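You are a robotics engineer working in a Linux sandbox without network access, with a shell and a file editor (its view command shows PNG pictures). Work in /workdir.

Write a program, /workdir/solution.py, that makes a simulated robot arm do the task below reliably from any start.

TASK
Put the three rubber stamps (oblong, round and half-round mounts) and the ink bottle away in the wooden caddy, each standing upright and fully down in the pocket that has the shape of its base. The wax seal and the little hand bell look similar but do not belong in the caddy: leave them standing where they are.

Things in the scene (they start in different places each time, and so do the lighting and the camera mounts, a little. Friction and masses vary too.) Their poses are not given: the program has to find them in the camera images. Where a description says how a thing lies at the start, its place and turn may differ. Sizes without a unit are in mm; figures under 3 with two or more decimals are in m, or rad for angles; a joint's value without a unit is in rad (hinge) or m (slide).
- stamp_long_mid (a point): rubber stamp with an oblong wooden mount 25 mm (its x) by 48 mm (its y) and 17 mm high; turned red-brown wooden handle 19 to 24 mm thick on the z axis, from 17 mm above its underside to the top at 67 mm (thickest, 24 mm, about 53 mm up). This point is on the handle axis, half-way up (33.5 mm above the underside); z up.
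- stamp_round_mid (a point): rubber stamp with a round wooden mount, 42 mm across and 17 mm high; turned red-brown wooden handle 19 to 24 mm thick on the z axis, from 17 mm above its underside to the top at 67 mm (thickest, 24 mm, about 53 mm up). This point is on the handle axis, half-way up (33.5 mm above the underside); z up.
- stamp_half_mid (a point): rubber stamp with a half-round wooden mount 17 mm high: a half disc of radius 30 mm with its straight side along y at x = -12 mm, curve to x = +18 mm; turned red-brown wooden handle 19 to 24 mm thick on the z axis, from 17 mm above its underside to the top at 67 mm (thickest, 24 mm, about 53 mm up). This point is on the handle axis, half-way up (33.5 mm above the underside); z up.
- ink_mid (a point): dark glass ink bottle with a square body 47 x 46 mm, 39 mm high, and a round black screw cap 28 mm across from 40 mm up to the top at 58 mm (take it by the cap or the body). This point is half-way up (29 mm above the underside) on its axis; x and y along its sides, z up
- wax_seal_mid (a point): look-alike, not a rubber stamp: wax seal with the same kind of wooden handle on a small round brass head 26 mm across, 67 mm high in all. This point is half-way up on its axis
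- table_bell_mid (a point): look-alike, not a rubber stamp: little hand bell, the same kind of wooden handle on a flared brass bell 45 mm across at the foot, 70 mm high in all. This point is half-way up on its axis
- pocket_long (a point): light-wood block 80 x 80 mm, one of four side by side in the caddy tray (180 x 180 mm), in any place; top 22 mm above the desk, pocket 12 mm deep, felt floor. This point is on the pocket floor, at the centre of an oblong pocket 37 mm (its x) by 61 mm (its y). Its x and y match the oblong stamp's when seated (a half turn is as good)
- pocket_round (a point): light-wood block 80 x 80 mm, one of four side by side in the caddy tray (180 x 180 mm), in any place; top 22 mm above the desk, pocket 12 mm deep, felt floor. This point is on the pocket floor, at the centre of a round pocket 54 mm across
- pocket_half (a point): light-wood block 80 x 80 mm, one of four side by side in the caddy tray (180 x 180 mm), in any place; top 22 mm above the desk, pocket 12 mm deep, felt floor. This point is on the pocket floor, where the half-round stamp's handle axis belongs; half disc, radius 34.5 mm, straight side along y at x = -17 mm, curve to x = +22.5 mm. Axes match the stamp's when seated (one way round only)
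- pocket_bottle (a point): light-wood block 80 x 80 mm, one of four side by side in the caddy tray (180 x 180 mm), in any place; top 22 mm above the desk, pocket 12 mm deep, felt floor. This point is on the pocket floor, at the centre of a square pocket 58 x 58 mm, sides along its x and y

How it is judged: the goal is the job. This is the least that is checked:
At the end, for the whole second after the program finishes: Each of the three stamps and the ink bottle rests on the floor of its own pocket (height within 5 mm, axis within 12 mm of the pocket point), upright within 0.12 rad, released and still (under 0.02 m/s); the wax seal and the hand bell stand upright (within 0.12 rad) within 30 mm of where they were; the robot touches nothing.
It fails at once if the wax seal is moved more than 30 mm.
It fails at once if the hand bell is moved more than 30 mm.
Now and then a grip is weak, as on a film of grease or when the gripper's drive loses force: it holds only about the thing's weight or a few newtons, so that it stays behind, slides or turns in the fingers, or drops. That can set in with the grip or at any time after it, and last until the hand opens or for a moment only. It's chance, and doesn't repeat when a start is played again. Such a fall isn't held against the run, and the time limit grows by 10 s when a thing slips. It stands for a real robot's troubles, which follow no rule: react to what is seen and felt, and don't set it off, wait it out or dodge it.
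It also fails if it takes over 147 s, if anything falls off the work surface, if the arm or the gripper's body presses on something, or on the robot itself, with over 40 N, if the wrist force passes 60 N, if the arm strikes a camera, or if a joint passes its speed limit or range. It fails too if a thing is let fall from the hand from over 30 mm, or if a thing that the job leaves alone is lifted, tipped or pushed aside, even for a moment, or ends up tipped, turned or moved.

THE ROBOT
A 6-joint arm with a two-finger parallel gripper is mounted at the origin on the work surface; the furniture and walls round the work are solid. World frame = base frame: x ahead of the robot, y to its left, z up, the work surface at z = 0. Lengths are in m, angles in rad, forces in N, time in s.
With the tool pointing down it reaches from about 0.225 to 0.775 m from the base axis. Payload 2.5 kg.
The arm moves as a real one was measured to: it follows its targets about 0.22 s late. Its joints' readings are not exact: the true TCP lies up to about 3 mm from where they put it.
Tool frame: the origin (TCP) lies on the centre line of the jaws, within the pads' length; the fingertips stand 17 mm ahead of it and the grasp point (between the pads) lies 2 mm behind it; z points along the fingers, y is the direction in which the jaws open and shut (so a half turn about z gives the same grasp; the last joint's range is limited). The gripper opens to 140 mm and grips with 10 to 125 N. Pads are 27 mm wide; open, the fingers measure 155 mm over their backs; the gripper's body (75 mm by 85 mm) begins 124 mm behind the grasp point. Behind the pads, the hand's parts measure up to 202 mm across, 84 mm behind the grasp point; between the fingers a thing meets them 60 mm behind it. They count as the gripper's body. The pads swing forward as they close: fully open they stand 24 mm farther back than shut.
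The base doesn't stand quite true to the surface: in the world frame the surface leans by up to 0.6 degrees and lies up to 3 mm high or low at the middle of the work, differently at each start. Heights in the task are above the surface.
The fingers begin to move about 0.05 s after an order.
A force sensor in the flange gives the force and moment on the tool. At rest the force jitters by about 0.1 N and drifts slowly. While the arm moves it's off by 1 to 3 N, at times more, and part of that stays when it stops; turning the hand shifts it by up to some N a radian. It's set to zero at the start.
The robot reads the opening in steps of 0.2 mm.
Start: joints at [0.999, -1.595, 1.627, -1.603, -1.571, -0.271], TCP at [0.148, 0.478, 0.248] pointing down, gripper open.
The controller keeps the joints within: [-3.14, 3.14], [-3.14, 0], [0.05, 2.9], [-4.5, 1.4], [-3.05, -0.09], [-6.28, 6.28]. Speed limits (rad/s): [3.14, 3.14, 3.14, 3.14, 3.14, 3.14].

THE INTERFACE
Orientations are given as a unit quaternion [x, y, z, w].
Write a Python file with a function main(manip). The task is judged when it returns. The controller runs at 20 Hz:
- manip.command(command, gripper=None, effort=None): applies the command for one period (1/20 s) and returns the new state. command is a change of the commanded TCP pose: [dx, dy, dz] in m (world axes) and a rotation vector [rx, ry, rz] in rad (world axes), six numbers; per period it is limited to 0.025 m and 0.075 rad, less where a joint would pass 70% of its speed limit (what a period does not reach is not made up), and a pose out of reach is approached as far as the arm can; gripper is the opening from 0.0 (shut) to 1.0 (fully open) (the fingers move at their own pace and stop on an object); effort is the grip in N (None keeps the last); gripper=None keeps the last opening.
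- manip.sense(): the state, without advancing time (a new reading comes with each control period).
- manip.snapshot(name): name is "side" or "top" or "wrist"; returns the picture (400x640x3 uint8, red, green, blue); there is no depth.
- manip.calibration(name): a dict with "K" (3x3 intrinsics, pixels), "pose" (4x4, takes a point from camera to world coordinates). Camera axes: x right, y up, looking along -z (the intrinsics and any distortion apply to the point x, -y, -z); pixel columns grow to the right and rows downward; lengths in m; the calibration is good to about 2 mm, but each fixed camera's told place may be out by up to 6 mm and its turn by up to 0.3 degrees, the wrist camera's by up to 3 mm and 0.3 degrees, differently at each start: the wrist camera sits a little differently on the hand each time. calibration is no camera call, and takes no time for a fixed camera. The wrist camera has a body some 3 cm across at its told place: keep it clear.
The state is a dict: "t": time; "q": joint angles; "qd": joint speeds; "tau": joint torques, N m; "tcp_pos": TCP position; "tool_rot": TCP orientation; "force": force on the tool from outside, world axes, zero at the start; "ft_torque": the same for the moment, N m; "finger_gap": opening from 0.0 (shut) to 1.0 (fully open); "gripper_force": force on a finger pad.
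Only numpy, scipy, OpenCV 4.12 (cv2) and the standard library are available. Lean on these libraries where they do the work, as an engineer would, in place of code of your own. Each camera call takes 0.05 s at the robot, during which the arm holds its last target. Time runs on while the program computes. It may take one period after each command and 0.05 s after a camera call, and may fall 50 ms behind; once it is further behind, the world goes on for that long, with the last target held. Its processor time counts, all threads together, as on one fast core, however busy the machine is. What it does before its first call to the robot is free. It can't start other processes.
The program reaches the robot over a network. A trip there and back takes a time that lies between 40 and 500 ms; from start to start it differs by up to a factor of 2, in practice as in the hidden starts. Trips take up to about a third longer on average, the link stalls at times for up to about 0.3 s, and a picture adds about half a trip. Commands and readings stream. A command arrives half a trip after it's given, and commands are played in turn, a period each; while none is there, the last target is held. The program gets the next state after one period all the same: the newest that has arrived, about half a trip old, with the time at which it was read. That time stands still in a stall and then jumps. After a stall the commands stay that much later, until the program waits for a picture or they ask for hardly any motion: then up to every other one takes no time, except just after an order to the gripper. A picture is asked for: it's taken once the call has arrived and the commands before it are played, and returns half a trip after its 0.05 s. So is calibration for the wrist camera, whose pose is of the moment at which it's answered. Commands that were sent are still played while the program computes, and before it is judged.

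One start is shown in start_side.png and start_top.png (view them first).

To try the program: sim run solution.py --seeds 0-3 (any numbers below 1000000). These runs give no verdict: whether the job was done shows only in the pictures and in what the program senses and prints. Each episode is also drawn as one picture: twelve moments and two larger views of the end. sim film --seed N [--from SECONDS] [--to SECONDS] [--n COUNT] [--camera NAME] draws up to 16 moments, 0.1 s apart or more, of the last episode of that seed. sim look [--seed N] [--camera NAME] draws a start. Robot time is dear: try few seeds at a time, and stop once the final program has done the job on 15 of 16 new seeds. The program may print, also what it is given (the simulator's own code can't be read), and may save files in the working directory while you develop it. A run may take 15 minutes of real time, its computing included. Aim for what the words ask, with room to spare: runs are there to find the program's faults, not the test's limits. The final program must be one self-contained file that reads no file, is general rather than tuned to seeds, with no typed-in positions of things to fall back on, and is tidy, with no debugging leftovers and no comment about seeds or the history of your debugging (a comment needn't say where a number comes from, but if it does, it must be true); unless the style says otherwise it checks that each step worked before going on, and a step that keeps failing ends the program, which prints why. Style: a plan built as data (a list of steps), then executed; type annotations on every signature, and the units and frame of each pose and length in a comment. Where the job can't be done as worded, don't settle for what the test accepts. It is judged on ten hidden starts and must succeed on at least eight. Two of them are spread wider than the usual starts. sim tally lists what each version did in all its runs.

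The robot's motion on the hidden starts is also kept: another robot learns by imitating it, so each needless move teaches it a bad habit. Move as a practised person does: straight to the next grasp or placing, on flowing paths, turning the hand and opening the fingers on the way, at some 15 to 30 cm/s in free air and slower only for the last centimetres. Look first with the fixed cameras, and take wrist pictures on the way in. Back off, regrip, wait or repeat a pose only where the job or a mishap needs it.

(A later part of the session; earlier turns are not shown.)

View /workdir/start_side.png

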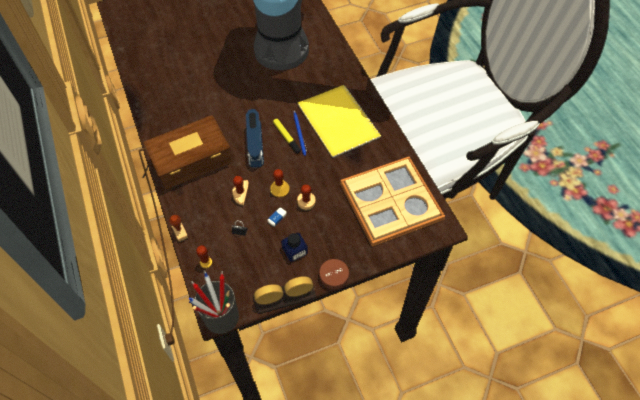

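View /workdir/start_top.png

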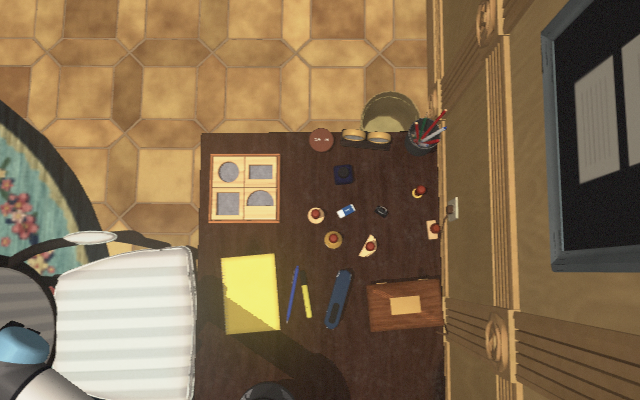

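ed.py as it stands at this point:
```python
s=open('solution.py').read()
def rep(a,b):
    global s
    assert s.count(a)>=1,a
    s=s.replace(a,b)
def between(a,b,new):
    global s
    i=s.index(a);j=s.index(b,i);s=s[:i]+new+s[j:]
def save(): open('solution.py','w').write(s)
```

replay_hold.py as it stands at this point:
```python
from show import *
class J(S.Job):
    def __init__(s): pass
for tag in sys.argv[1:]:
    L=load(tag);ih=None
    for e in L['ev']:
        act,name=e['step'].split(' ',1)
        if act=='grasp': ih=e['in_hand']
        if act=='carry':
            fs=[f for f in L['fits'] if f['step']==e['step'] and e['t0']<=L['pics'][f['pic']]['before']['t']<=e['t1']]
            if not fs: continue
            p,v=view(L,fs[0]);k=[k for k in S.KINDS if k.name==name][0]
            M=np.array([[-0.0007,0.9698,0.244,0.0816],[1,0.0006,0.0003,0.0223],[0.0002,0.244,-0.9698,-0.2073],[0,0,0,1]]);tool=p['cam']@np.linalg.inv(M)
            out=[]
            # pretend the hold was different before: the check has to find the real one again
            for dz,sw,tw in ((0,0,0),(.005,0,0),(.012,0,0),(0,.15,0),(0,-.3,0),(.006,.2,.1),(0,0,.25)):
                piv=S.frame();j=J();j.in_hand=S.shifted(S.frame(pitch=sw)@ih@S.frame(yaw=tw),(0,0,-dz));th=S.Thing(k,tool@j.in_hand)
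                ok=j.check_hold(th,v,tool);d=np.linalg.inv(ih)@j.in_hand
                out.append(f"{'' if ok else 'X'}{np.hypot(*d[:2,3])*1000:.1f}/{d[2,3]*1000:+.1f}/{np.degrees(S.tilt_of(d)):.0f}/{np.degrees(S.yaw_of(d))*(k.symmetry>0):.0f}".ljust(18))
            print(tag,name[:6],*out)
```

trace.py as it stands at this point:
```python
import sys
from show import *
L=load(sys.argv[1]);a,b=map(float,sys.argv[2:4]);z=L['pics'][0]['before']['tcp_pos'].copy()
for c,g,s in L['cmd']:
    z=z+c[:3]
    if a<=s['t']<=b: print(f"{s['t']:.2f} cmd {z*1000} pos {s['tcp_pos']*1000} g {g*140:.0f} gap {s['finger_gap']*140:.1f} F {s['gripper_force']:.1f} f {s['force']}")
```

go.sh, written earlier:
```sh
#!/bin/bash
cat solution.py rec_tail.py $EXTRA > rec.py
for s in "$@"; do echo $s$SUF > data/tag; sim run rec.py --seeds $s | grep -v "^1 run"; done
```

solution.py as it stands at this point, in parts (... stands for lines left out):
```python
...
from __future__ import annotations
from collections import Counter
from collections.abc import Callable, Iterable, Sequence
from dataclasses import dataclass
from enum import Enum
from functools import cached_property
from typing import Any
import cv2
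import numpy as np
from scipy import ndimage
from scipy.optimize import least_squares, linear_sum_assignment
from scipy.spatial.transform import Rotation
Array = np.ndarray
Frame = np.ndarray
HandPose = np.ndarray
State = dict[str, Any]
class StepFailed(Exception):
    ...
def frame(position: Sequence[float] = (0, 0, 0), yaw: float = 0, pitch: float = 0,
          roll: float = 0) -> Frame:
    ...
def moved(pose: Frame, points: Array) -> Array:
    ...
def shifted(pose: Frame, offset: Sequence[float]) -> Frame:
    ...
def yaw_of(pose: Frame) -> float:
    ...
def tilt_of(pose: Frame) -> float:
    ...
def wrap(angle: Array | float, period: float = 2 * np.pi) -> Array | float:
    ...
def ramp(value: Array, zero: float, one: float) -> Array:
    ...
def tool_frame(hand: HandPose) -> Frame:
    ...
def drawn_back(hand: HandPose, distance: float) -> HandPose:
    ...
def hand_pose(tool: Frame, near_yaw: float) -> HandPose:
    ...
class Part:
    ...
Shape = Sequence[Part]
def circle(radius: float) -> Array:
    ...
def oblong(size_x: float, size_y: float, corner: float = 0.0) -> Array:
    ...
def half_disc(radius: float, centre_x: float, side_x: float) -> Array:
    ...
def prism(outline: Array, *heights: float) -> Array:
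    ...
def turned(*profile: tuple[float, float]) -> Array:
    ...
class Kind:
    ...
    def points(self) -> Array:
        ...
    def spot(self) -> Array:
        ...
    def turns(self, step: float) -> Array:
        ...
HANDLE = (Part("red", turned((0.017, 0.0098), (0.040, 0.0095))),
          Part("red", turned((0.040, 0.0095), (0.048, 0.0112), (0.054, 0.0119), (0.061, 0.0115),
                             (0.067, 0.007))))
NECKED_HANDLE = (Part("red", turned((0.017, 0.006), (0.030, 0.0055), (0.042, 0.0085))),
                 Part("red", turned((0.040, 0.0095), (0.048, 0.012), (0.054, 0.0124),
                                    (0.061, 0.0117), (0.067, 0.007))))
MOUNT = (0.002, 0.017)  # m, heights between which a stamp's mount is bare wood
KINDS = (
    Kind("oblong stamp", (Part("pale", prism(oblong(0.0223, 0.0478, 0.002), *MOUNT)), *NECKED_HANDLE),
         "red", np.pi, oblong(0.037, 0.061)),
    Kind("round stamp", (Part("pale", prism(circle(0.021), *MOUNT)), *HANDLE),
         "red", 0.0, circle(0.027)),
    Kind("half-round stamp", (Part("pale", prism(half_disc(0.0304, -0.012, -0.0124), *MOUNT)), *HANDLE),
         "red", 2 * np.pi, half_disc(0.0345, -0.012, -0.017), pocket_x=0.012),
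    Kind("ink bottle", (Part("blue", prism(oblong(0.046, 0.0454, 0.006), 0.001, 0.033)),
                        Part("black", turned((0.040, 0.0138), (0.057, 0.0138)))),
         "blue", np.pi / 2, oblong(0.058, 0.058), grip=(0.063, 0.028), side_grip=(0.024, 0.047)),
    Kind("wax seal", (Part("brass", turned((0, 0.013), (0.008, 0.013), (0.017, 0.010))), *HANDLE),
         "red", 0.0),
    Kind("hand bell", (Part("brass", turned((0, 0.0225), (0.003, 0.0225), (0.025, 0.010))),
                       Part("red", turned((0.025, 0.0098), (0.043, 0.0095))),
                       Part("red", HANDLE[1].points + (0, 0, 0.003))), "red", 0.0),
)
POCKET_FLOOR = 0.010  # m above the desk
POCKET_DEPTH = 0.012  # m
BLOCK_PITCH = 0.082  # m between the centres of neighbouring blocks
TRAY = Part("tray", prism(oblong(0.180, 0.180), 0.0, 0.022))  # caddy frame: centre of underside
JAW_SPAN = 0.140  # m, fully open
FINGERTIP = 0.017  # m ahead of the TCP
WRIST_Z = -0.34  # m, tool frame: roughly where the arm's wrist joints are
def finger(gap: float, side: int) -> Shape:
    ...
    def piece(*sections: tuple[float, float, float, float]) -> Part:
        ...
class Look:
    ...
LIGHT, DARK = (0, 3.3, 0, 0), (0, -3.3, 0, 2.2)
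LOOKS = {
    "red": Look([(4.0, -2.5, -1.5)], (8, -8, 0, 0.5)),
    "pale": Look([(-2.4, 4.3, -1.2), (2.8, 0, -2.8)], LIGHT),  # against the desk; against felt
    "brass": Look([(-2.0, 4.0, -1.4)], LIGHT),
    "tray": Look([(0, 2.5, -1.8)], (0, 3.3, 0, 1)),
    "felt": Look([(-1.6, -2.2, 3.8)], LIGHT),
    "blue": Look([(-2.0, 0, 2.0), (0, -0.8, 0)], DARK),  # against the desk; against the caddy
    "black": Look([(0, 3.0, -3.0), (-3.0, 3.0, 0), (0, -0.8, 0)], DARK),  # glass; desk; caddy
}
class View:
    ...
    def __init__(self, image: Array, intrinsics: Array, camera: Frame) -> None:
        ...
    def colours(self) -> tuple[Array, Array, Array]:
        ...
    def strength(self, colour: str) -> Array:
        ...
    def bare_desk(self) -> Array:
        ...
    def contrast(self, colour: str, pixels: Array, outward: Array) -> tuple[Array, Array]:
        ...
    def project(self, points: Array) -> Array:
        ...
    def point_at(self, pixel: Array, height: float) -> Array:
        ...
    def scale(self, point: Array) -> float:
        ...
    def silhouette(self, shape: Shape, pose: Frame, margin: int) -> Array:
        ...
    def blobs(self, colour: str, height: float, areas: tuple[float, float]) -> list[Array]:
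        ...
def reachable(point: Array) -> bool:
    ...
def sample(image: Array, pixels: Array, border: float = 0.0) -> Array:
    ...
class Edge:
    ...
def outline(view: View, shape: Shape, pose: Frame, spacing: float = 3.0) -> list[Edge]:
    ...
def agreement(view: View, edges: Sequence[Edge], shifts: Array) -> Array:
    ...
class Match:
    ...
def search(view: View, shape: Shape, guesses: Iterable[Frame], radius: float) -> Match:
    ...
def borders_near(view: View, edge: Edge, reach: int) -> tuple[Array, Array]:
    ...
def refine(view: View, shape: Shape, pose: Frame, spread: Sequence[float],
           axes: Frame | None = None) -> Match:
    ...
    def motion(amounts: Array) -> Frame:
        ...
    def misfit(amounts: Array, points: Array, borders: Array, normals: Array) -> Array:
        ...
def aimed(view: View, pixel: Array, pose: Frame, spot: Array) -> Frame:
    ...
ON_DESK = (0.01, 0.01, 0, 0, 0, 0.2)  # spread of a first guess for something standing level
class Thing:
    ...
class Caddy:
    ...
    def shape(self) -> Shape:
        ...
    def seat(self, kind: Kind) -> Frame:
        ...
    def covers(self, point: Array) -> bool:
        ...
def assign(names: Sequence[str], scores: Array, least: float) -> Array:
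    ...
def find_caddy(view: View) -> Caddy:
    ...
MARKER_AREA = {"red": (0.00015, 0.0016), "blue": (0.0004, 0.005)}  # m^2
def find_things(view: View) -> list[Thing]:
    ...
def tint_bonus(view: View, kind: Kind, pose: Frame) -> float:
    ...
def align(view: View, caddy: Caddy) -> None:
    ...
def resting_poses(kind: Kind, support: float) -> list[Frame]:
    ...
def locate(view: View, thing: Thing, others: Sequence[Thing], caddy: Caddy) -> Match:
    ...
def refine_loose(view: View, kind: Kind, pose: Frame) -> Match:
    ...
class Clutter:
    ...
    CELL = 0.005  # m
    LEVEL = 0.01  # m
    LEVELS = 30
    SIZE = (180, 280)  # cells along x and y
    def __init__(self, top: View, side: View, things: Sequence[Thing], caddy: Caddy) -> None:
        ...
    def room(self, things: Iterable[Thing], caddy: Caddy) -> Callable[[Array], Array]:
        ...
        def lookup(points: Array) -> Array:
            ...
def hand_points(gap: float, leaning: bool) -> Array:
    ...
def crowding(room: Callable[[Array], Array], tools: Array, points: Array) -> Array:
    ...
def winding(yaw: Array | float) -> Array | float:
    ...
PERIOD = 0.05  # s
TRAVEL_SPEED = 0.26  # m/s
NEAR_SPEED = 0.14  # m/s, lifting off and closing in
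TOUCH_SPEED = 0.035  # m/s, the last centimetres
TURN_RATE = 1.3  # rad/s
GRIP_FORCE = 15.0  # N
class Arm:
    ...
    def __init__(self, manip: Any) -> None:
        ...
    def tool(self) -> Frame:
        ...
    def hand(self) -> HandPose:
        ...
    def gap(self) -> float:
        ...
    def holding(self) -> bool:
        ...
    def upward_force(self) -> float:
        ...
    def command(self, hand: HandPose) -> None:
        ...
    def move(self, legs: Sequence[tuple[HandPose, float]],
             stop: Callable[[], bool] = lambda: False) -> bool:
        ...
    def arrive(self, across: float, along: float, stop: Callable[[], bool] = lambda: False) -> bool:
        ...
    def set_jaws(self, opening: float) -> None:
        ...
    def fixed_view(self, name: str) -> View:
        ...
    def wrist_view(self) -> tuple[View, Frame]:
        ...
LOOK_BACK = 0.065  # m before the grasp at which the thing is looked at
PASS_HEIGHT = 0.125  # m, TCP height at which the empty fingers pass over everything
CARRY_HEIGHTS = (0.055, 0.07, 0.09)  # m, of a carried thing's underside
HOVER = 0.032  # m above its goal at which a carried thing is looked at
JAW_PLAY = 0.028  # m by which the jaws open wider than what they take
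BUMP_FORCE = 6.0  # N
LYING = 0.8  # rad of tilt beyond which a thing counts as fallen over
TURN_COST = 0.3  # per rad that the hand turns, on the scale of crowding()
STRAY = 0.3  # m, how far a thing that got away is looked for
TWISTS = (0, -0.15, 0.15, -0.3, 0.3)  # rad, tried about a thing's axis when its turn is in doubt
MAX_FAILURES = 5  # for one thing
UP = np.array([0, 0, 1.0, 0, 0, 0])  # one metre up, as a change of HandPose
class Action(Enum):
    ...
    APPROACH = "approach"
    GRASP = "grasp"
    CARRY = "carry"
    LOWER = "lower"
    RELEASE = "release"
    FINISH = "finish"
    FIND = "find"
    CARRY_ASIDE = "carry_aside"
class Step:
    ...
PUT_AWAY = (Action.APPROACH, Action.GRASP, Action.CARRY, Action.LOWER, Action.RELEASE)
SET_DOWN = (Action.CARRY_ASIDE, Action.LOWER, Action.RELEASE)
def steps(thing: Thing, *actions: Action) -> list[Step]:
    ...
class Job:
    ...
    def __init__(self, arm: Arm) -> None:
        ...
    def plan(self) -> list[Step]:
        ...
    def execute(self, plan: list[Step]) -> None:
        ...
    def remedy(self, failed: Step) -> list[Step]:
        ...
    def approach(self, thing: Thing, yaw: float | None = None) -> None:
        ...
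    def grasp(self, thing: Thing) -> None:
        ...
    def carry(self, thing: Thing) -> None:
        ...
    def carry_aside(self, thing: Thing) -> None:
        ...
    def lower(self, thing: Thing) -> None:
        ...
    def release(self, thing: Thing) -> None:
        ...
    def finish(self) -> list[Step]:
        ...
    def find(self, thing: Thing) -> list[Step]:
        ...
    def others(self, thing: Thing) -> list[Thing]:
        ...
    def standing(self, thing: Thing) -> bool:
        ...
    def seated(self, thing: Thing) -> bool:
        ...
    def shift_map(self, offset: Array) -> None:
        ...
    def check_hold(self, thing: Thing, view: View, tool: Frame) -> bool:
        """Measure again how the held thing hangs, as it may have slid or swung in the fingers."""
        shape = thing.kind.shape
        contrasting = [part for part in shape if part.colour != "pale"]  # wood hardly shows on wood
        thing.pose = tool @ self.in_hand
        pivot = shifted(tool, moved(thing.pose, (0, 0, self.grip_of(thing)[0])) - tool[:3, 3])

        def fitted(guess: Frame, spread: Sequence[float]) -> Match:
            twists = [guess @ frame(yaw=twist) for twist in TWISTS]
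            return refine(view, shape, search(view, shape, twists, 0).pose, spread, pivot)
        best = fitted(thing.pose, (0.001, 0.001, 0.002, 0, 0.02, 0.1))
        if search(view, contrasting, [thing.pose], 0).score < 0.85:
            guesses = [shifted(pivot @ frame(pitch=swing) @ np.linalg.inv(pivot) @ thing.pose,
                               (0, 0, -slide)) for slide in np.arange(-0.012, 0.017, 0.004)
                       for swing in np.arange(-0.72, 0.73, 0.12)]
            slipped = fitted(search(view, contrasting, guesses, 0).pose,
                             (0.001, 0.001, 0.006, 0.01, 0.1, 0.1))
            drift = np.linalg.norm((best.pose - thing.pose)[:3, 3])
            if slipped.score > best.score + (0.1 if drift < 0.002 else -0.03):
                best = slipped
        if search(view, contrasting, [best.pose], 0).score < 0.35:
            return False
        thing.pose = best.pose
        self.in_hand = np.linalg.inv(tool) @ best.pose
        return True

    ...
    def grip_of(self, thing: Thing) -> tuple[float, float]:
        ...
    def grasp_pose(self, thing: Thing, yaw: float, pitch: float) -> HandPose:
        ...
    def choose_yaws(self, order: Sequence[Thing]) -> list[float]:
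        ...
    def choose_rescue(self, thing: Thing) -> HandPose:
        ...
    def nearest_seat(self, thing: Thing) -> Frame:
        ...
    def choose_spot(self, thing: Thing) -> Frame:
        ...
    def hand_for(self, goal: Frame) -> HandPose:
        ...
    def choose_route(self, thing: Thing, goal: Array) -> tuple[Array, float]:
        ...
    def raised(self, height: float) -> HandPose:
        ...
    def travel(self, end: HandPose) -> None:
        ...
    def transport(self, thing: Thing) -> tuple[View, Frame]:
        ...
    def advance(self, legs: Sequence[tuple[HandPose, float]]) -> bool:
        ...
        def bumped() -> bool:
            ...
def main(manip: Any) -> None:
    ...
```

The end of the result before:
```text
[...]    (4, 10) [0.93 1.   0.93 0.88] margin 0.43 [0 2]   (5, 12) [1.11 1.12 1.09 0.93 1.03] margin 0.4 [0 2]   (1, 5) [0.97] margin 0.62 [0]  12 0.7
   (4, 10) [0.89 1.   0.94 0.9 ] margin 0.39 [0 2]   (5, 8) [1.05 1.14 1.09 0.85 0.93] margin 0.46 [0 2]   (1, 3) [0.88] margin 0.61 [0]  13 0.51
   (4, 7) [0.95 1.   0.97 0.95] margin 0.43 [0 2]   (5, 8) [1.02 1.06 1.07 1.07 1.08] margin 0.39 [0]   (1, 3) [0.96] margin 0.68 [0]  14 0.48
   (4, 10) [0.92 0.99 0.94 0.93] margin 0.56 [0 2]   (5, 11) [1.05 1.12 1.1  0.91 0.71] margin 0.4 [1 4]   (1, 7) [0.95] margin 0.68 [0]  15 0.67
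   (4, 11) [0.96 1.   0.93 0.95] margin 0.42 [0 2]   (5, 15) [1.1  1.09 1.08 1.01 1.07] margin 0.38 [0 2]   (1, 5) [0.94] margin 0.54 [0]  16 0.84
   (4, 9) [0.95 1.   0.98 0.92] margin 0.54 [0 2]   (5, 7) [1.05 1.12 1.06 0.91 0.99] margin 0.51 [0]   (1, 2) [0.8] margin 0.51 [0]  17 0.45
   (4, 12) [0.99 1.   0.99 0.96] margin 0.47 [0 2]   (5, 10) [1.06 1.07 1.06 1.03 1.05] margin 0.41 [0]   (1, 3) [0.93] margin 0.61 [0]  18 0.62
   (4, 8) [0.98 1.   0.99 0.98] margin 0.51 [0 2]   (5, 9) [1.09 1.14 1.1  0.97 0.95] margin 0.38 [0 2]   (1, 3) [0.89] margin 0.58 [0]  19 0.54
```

```bash
cd /workdir; python3 - <<'E'
from ed import *
rep("if search(view, contrasting, [thing.pose], 0).score < 0.85:","if min(best.score, search(view, contrasting, [thing.pose], 0).score) < 0.8:")
rep("slipped = fitted(search(view, contrasting, guesses, 0).pose,","slipped = fitted(search(view, shape, guesses, 0).pose,")
save()
E
python3 replay_hold.py 0 1 2 3
cat > mishap.py <<'E'

# ---- staged mishaps (development only)
_modes=open('data/modes').read().split(); _done=set(); _carry=Job.carry
def carry(self,thing):
    if thing in _done: return _carry(self,thing)
    mode=_modes[len(_done)]; _done.add(thing); arm=self.arm; CUR[0]='stage x'
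    if mode=='-': return _carry(self,thing)
    if mode[0]=='L':
        spot=self.choose_spot(thing); room=self.clutter.room(self.others(thing),self.caddy)
        G=np.stack(np.meshgrid(np.arange(.4,.62,.01),np.arange(-.33,-.08,.01),[0.]),-1).reshape(-1,3); p=G[room(G).argmax()]
        self.goal=frame((*p[:2],self.caddy.pose[2,3]+.02),yaw_of(thing.pose)); self.transport(thing)
        h=arm.target.copy(); h[3]=float(mode[1:]); arm.move([(h,.1)]); h=h.copy(); h[4]=-1.05
        h[2]-=moved(tool_frame(h)@self.in_hand,thing.kind.points)[:,2].min()-self.caddy.pose[2,3]-.004
        h2=h.copy(); h2[2]=arm.target[2]; arm.move([(h2,.1),(h,.06)])
    else:
        dx,dy,dyaw=map(float,mode[1:].split(','))
        self.goal=shifted(self.nearest_seat(thing)@frame(yaw=dyaw),(dx,dy,.012)); self.transport(thing)
        arm.move([(self.hand_for(self.goal)+.005*UP,.05)])
    arm.arrive(.002,.002); thing.pose=arm.tool@self.in_hand; arm.set_jaws(.07); arm.set_jaws(.07)
    arm.move([(self.raised(.13),.1)]); h=arm.target.copy(); h[4:]=0; arm.move([(h,.1)])
    raise StepFailed("STAGED "+mode)
Job.carry=carry
E
echo "L0.3 R0.014,0.008,0.2 L-0.5 R-0.012,0.012,0.3" > data/modes; EXTRA=mishap.py SUF=m ./go.sh 4; python3 show.py 4m | cut -c1-200
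```

```text
0 half-r 0.7/-0.9/1/-0      0.8/-1.0/1/-0      0.8/-1.1/1/-0      0.8/-1.1/1/-0      0.7/-0.8/1/-0      0.8/-0.9/1/-0      0.7/-0.9/1/-0     
0 ink bo 1.0/-1.7/1/0       1.3/-2.9/1/0       1.3/-2.7/1/0       1.2/-2.8/1/0       1.2/-2.3/1/0       1.3/-2.6/1/1       1.2/-2.6/1/0      
0 round  0.1/-0.4/0/-0      0.2/-0.8/0/-0      0.1/-0.5/0/-0      0.1/-0.5/0/0       0.2/+1.4/1/-0      0.1/-0.2/0/0       0.1/-0.3/0/0      
0 oblong 0.2/-0.4/0/3       0.2/-0.4/0/2       0.1/-0.5/0/2       0.2/-0.4/0/2       0.2/-0.7/0/2       0.2/-0.0/0/3       0.2/-0.3/0/3      
1 oblong 0.2/+0.0/0/0       0.3/+0.2/0/0       0.3/+0.1/0/0       0.3/-0.1/0/0       15.6/+4.1/17/18    0.3/+0.0/0/0       0.2/+0.0/0/-0     
1 round  0.7/+0.7/0/-0      0.9/+0.7/1/-0      0.9/+0.8/1/-0      0.8/+0.4/1/-0      0.9/+1.0/0/-0      0.9/+0.8/1/-0      0.7/+0.7/0/0      
1 half-r 0.2/-0.1/0/1       0.3/-0.1/0/1       0.3/-0.3/0/1       0.3/-0.5/0/1       0.4/+0.6/1/2       0.4/-0.1/0/2       0.3/-0.0/0/1      
1 ink bo 0.3/-0.3/0/-0      0.3/-0.4/0/-0      0.3/-0.5/0/-0      0.3/-0.4/0/-0      0.4/-0.6/0/-1      0.3/-0.2/0/-1      0.2/-0.3/0/-1     
1 ink bo 1.7/+0.8/2/-1      5.4/-0.2/7/1       4.9/+2.2/7/1       2.7/+1.0/3/-0      2.7/+0.8/3/-0      5.1/+1.7/7/1       1.8/+0.9/2/-1     
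2 round  0.0/-0.1/0/0       0.1/-0.5/0/-0      0.0/-0.1/0/0       0.0/-0.2/0/-0      0.0/-0.0/0/0       0.0/+0.2/0/0       0.0/-0.1/0/-0     
2 oblong 0.2/-0.4/0/0       0.4/-0.5/0/0       0.3/-0.3/0/0       0.3/-0.2/0/0       16.2/+3.7/17/9     0.3/+0.1/0/1       0.2/-0.4/0/0      
2 ink bo 0.5/-0.3/0/-0      0.5/-0.2/0/-0      0.5/-0.4/0/-0      0.4/+0.2/0/-0      0.5/-0.2/0/-0      0.5/-0.2/0/-0      0.5/-0.3/0/-0     
2 half-r 0.2/+0.3/0/0       0.4/+0.3/0/0       0.4/+0.2/0/0       0.4/+0.1/0/0       0.4/+0.4/0/0       0.4/+0.3/0/0       0.2/+0.3/0/-0     
3 ink bo 0.5/-0.7/0/0       0.6/-1.0/0/0       0.6/-1.1/0/0       0.5/-0.4/0/0       0.8/-1.5/0/-0      0.7/-0.6/1/-0      0.5/-0.7/0/-0     
3 round  0.1/-0.0/0/-0      0.1/+0.1/0/-0      0.1/-0.0/0/-0      0.1/-0.2/0/0       0.1/+0.0/0/-0      0.1/+0.2/0/0       0.1/-0.0/0/0      
3 half-r 0.3/-0.2/0/1       0.3/-0.2/0/1       0.3/-0.3/0/1       0.3/-0.4/0/1       0.0/+1.4/1/1       0.3/+0.2/0/1       0.3/-0.2/0/1      
3 oblong 0.4/-0.2/0/-0      0.3/-0.1/0/-0      0.4/-0.2/0/-0      0.3/+0.3/0/0       0.1/+1.4/1/-0      0.4/-0.1/0/-0      0.4/-0.2/0/-0     
seed 4: stopped at 68.95 s: the arm or the gripper's body pressed on something with over 40 N (68.95 s, 2.45 s of it while the program computed)
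  peaks (forces smoothed over 0.04 s; joint_speed as a share of its limit): {'wrist_N': 32.93, 'joint_speed': 0.67}
  printed:
    15.3 s: carry half-round stamp: STAGED L0.3
    32.7 s: half-round stamp is in its pocket
    42.6 s: carry round stamp: STAGED R0.014,0.008,0.2
    60.7 s: round stamp is in its pocket
seed 4 drawn, picture: /workdir/pics/film_29_4.png
== 4m
  0.5-  5.5 approach half-ro [ 573.2 -118.4  118.4] [70. -0.  0.] gap 51.9 F 0 fz 0.1 | obj [ 581.2 -119.8   -1.3] yaw 69 tilt 0.0 sc 0.98
  5.5-  7.2 grasp half-round [ 581.4 -119.9   51.9] [70.  0. -0.] gap 22.3 F 15 fz 3.0 | obj [ 581.5 -120.2   -0.6] yaw 69 tilt 0.1 inhand [-0.3  0.2 52.6] 1.1 sc 0.99
 15.3- 15.8 find half-round  [ 558.6 -202.4  129.7] [17.2 -0.5  0. ] gap 51.9 F 0 fz 0.2 | obj [ 629.  -178.7    9.7] yaw 38 tilt 88.6 sc 0.36 0.44 0.40 0.34 0.98 0.90 0.96 0.74
 15.8- 17.8 approach half-ro [ 551.9 -203.4   81.1] [ 17.7 -28.4   0. ] gap 51.9 F 0 fz -1.9 | obj [ 631.3 -178.7   10.6] yaw 161 tilt 91.4 sc 0.96
 17.8- 19.4 grasp half-round [ 585.3 -194.8   24.2] [ 17.9 -28.7  -0.3] gap 22.6 F 17 fz 24.2 | obj [ 630.8 -178.8   10.5] yaw -179 tilt 91.3 inhand [36.3 -1.1 35. ] -0.4 sc 0.92
 19.4- 22.9 carry_aside half [ 585.5 -199.6   80.3] [87.4 62.6  0.1] gap 22.2 F 15 fz 1.2 | obj [ 583.8 -213.7   34.8] yaw 88 tilt 1.3 inhand [36.4 -1.1 34.9] -0.5 sc 0.82
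 22.9- 24.0 lower half-round [ 585.4 -200.    53.9] [87.4 62.3  0. ] gap 22.2 F 15 fz 1.9 | obj [ 583.7 -213.9    5.5] yaw 88 tilt 1.3 off [-0.   0.   6.8] sc 
 24.0- 24.4 release half-rou [ 585.4 -200.    49.2] [87.3 62.3  0. ] gap 50.2 F 0 fz 2.2 | obj [ 583.8 -213.4    2.9] yaw 87 tilt 1.6 off [0.1 0.6 4.2] sc 0.96
 24.4- 26.8 approach half-ro [ 583.6 -213.2  121.6] [40.2  0.3 -0. ] gap 51.9 F 0 fz 0.5 | obj [ 582.7 -210.9   -0.9] yaw 87 tilt 0.0 sc 0.99
 26.8- 28.5 grasp half-round [ 582.7 -211.    52.4] [40. -0. -0.] gap 22.5 F 15 fz 3.1 | obj [ 582.7 -211.2   -0.9] yaw 88 tilt 0.2 inhand [-0.1  0.1 53.3] -47.8 sc 0.98
 28.5- 31.1 carry half-round [620.4  61.9  94.3] [-59.9   0.   -0. ] gap 22.5 F 15 fz -0.8 | obj [620.1  61.   41.4] yaw -12 tilt 0.2 inhand [-0.1  0.2 53.6] -47.9 sc 0.93 0.81
 31.1- 32.3 lower half-round [618.2  63.7  66.5] [-59.3   0.   -0. ] gap 22.5 F 15 fz -0.9 | obj [618.   63.6  12.9] yaw -11 tilt 0.2 off [-0.  -0.   5.8] sc 
 32.3- 32.7 release half-rou [618.3  63.7  62.8] [-59.3   0.   -0. ] gap 50.5 F 0 fz -0.1 | obj [618.   63.9   6.9] yaw -11 tilt 0.5 off [-0.1  0.3 -0.2] sc 1.00
 32.7- 35.5 approach round s [ 416.  -222.5  117.1] [-10.1   0.    0. ] gap 51.9 F 0 fz -0.3 | obj [ 414.1 -223.8   -2.6] yaw -19 tilt 0.0 sc 0.98
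 35.5- 37.0 grasp round stam [ 414.3 -223.9   50.7] [-10.  -0.  -0.] gap 22.2 F 15 fz 5.8 | obj [ 414.1 -224.    -1.8] yaw -20 tilt 0.3 inhand [-0.1  0.1 52.7] 9.7 sc 0.95
 42.6- 44.4 find round stamp [479.   65.4 125.2] [ 1.5 -0.  -0. ] gap 51.9 F 0 fz -0.1 | obj [521.9  82.   24.9] yaw -162 tilt 82.8 sc 0.53 0.53 0.46 0.60 0.58 0.58 0.55 0.45 0.72 0.74 0.42 0.49 
 44.4- 45.9 approach round s [452.7  54.3 105. ] [ 21.6 -22.5   0. ] gap 51.9 F 0 fz -1.0 | obj [525.4  81.9  28.7] yaw -67 tilt 90.7 sc 0.95
 45.9- 47.5 grasp round stam [481.   61.5  45.6] [ 21.9 -22.9  -0.5] gap 22.5 F 20 fz 24.5 | obj [524.9  83.2  29. ] yaw -63 tilt 90.5 inhand [39.  -3.2 34. ] 136.7 sc 0.95
 47.5- 51.0 carry_aside roun [ 577.8 -159.2   79.3] [85.3 67.4 -9.1] gap 21.9 F 15 fz 1.0 | obj [ 578.9 -174.8   32.5] yaw -76 tilt 0.4 inhand [39.5 -3.  33.3] 154.4 sc 0.85
 51.0- 52.1 lower round stam [ 575.7 -160.3   53.1] [94.7 67.5 -8.2] gap 21.9 F 15 fz 1.8 | obj [ 578.7 -175.9    3.8] yaw -68 tilt 0.0 off [0.  0.  6.8] sc 
 52.1- 52.5 release round st [ 575.6 -160.3   48.5] [94.8 67.6 -8.2] gap 49.9 F 0 fz 1.8 | obj [ 579.2 -180.     2.4] yaw -68 tilt 2.0 off [ 0.6 -4.1  5.4] sc 0.92
 52.5- 55.1 approach round s [ 579.4 -179.7  120.2] [30.5  0.6 -0.5] gap 51.9 F 0 fz -0.0 | obj [ 576.4 -173.7   -0.6] yaw -93 tilt 0.0 sc 0.97
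 55.1- 56.8 grasp round stam [ 576.8 -173.6   51.9] [30.3  0.5 -0.6] gap 22.0 F 15 fz 3.0 | obj [ 576.2 -173.9   -0.7] yaw -92 tilt 0.4 inhand [-0.2 -0.5 53.1] 122.5 sc 0.98
 56.8- 59.1 carry round stam [526.7  81.5  91.5] [30.6  0.5 -0.5] gap 22.0 F 15 fz -0.5 | obj [526.8  80.5  39. ] yaw -101 tilt 0.1 inhand [ 0.3 -0.4 53. ] 131.5 sc 1.00 0.86
 59.1- 60.2 lower round stam [527.1  82.4  65.9] [30.9  0.5 -0.5] gap 22.0 F 15 fz -0.1 | obj [527.   82.2  12.9] yaw -101 tilt 0.1 off [ 0.  -0.5  6.3] sc 
 60.2- 60.7 release round st [527.1  82.4  61. ] [30.9  0.5 -0.5] gap 50.1 F 0 fz 0.9 | obj [526.6  82.1   6.7] yaw -103 tilt 0.5 off [-0.4 -0.6  0. ] sc 1.00
 60.7- 63.6 approach oblong  [ 491.9 -341.8  116.4] [-9.7  0.5 -0.5] gap 51.9 F 0 fz 0.9 | obj [ 490.8 -342.7   -1.1] yaw 93 tilt 0.0 sc 0.96
 63.6- 65.2 grasp oblong sta [ 491.1 -342.6   51.5] [-9.7  0.5 -0.5] gap 23.1 F 15 fz 3.9 | obj [ 490.9 -343.1    0.1] yaw 92 tilt 0.6 inhand [ 0.3  0.  51.5] -101.7 sc 0.94
```

View /workdir/pics/film_29_4.png

```bash
cd /workdir; sim film --seed 4 --from 17 --to 25 --n 12; python3 trace.py 4m 18.3 19.6 | cut -c1-120;  python3 trace.py 4m 68.3 70 | cut -c1-120
```

View /workdir/pics/fit_4m.png

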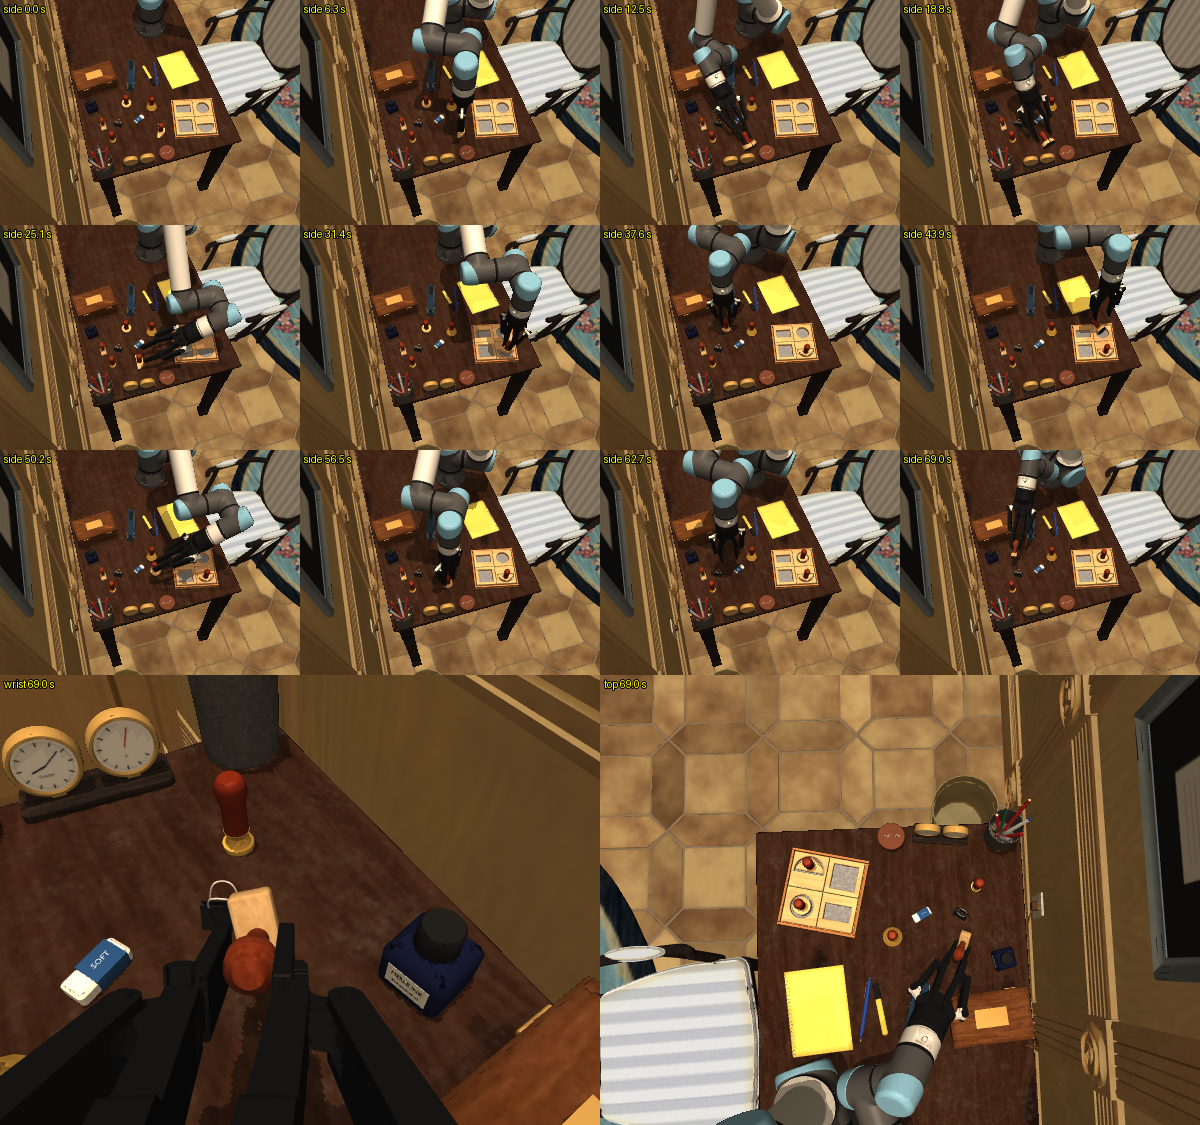

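```text
picture: /workdir/pics/part_0_4.png
18.36 cmd [ 578.4 -195.6   31.8] pos [ 560.5 -201.2   64.3] g 52 gap 51.9 F 0.0 f [-0.6  3.5 -2.3]
18.39 cmd [ 580.1 -195.1   28.5] pos [ 562.2 -200.7   61.5] g 52 gap 51.9 F 0.0 f [-1.4  3.3 -1.5]
18.44 cmd [ 581.5 -194.6   25.9] pos [ 564.8 -200.    56.9] g 52 gap 51.9 F 0.0 f [-1.1  4.  -1.1]
18.51 cmd [ 582.5 -194.3   23.9] pos [ 568.3 -198.9   50.6] g 52 gap 51.9 F 0.0 f [-0.4  3.5 -1.7]
18.55 cmd [ 583.2 -194.1   22.5] pos [ 570.4 -198.3   46.7] g 52 gap 51.9 F 0.0 f [-1.6  3.6 -1.6]
18.58 cmd [ 583.6 -193.9   21.7] pos [ 572.1 -197.8   43.7] g 52 gap 51.9 F 0.0 f [-1.3  4.  -2.2]
18.64 cmd [ 583.7 -193.9   21.6] pos [ 574.7 -196.9   38.8] g 52 gap 51.9 F 0.0 f [-0.8  4.3 -2.1]
18.69 cmd [ 583.7 -193.9   21.6] pos [ 576.7 -196.2   34.9] g 52 gap 51.9 F 0.0 f [-1.6  4.5 -1.8]
18.75 cmd [ 583.7 -193.9   21.6] pos [ 578.7 -195.6   31.1] g 52 gap 51.9 F 0.0 f [-1.   4.2 -1.4]
18.79 cmd [ 583.7 -193.9   21.6] pos [ 579.9 -195.2   28.8] g 52 gap 51.9 F 0.0 f [-1.3  4.5 -2. ]
18.83 cmd [ 583.7 -193.9   21.6] pos [ 580.9 -194.8   26.9] g 52 gap 51.9 F 0.0 f [-0.7  4.3 -1.8]
18.91 cmd [ 583.7 -193.9   21.6] pos [ 582.1 -194.4   24.6] g 52 gap 51.9 F 0.0 f [-0.8  3.8 -1.4]
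18.96 cmd [ 583.7 -193.9   21.6] pos [ 582.6 -194.2   23.5] g 0 gap 51.9 F 0.2 f [-1.   3.9 -1.7]
19.01 cmd [ 583.7 -193.9   21.6] pos [ 583.  -194.2   22.9] g 0 gap 52.1 F 6.0 f [-11.2   4.8  10.3]
19.03 cmd [ 583.7 -193.9   21.6] pos [ 583.1 -194.3   22.8] g 0 gap 52.1 F 8.9 f [-16.8   5.6  16.4]
19.10 cmd [ 583.7 -193.9   21.6] pos [ 583.3 -194.4   22.7] g 0 gap 52.1 F 12.9 f [-24.7   7.1  24.5]
19.48 cmd [ 583.7 -193.9   22.6] pos [ 585.3 -194.8   24.2] g 0 gap 22.6 F 17.0 f [-8.   5.1 24.9]
19.52 cmd [ 583.7 -193.9   24.6] pos [ 585.3 -194.8   24.2] g 0 gap 22.6 F 17.0 f [-8.2  5.  24.9]
19.59 cmd [ 583.7 -193.9   27.6] pos [ 585.3 -194.8   24.2] g 0 gap 22.6 F 17.0 f [-8.   5.4 24.9]
68.34 cmd [ 409.7 -259.9  100.3] pos [ 411. -261.   98.] g 0 gap 23.1 F 14.6 f [ 2.1  7.  -0.7]
68.39 cmd [ 409.7 -259.9  100.3] pos [ 411.2 -261.4   97.6] g 0 gap 23.1 F 14.6 f [ 1.5  6.9 -1.7]
68.42 cmd [ 409.7 -259.9  100.3] pos [ 411.3 -261.7   97.3] g 0 gap 23.1 F 14.6 f [ 2.   7.6 -0.8]
68.47 cmd [ 409.7 -259.9   99.9] pos [ 411.5 -262.1   96.9] g 0 gap 23.1 F 14.6 f [ 1.9  7.1 -1.9]
68.54 cmd [ 409.7 -259.9   99.2] pos [ 411.8 -262.9   96.3] g 0 gap 23.1 F 14.6 f [ 1.4  8.  -2.3]
68.60 cmd [ 409.7 -259.9   97.9] pos [ 412.  -263.5   95.6] g 0 gap 23.1 F 14.6 f [ 1.5  7.5 -2.9]
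68.64 cmd [ 409.7 -259.9   96.3] pos [ 412.  -263.7   95.3] g 0 gap 23.1 F 14.6 f [ 0.9  8.3 -2.7]
68.69 cmd [ 409.7 -259.9   94.2] pos [ 412.  -264.1   95. ] g 0 gap 23.1 F 14.6 f [ 1.3  8.3 -2.9]
68.74 cmd [ 409.7 -259.9   91.7] pos [ 412.1 -264.5   94.6] g 0 gap 23.1 F 14.6 f [ 1.4  7.9 -3. ]
68.79 cmd [ 409.7 -259.9   88.8] pos [ 412.  -264.8   94. ] g 0 gap 23.1 F 14.6 f [ 2.2  7.5 -3.4]
68.84 cmd [ 409.7 -259.9   85.8] pos [ 412.  -265.    93.2] g 0 gap 23.1 F 14.6 f [ 1.4  7.6 -4.3]
```

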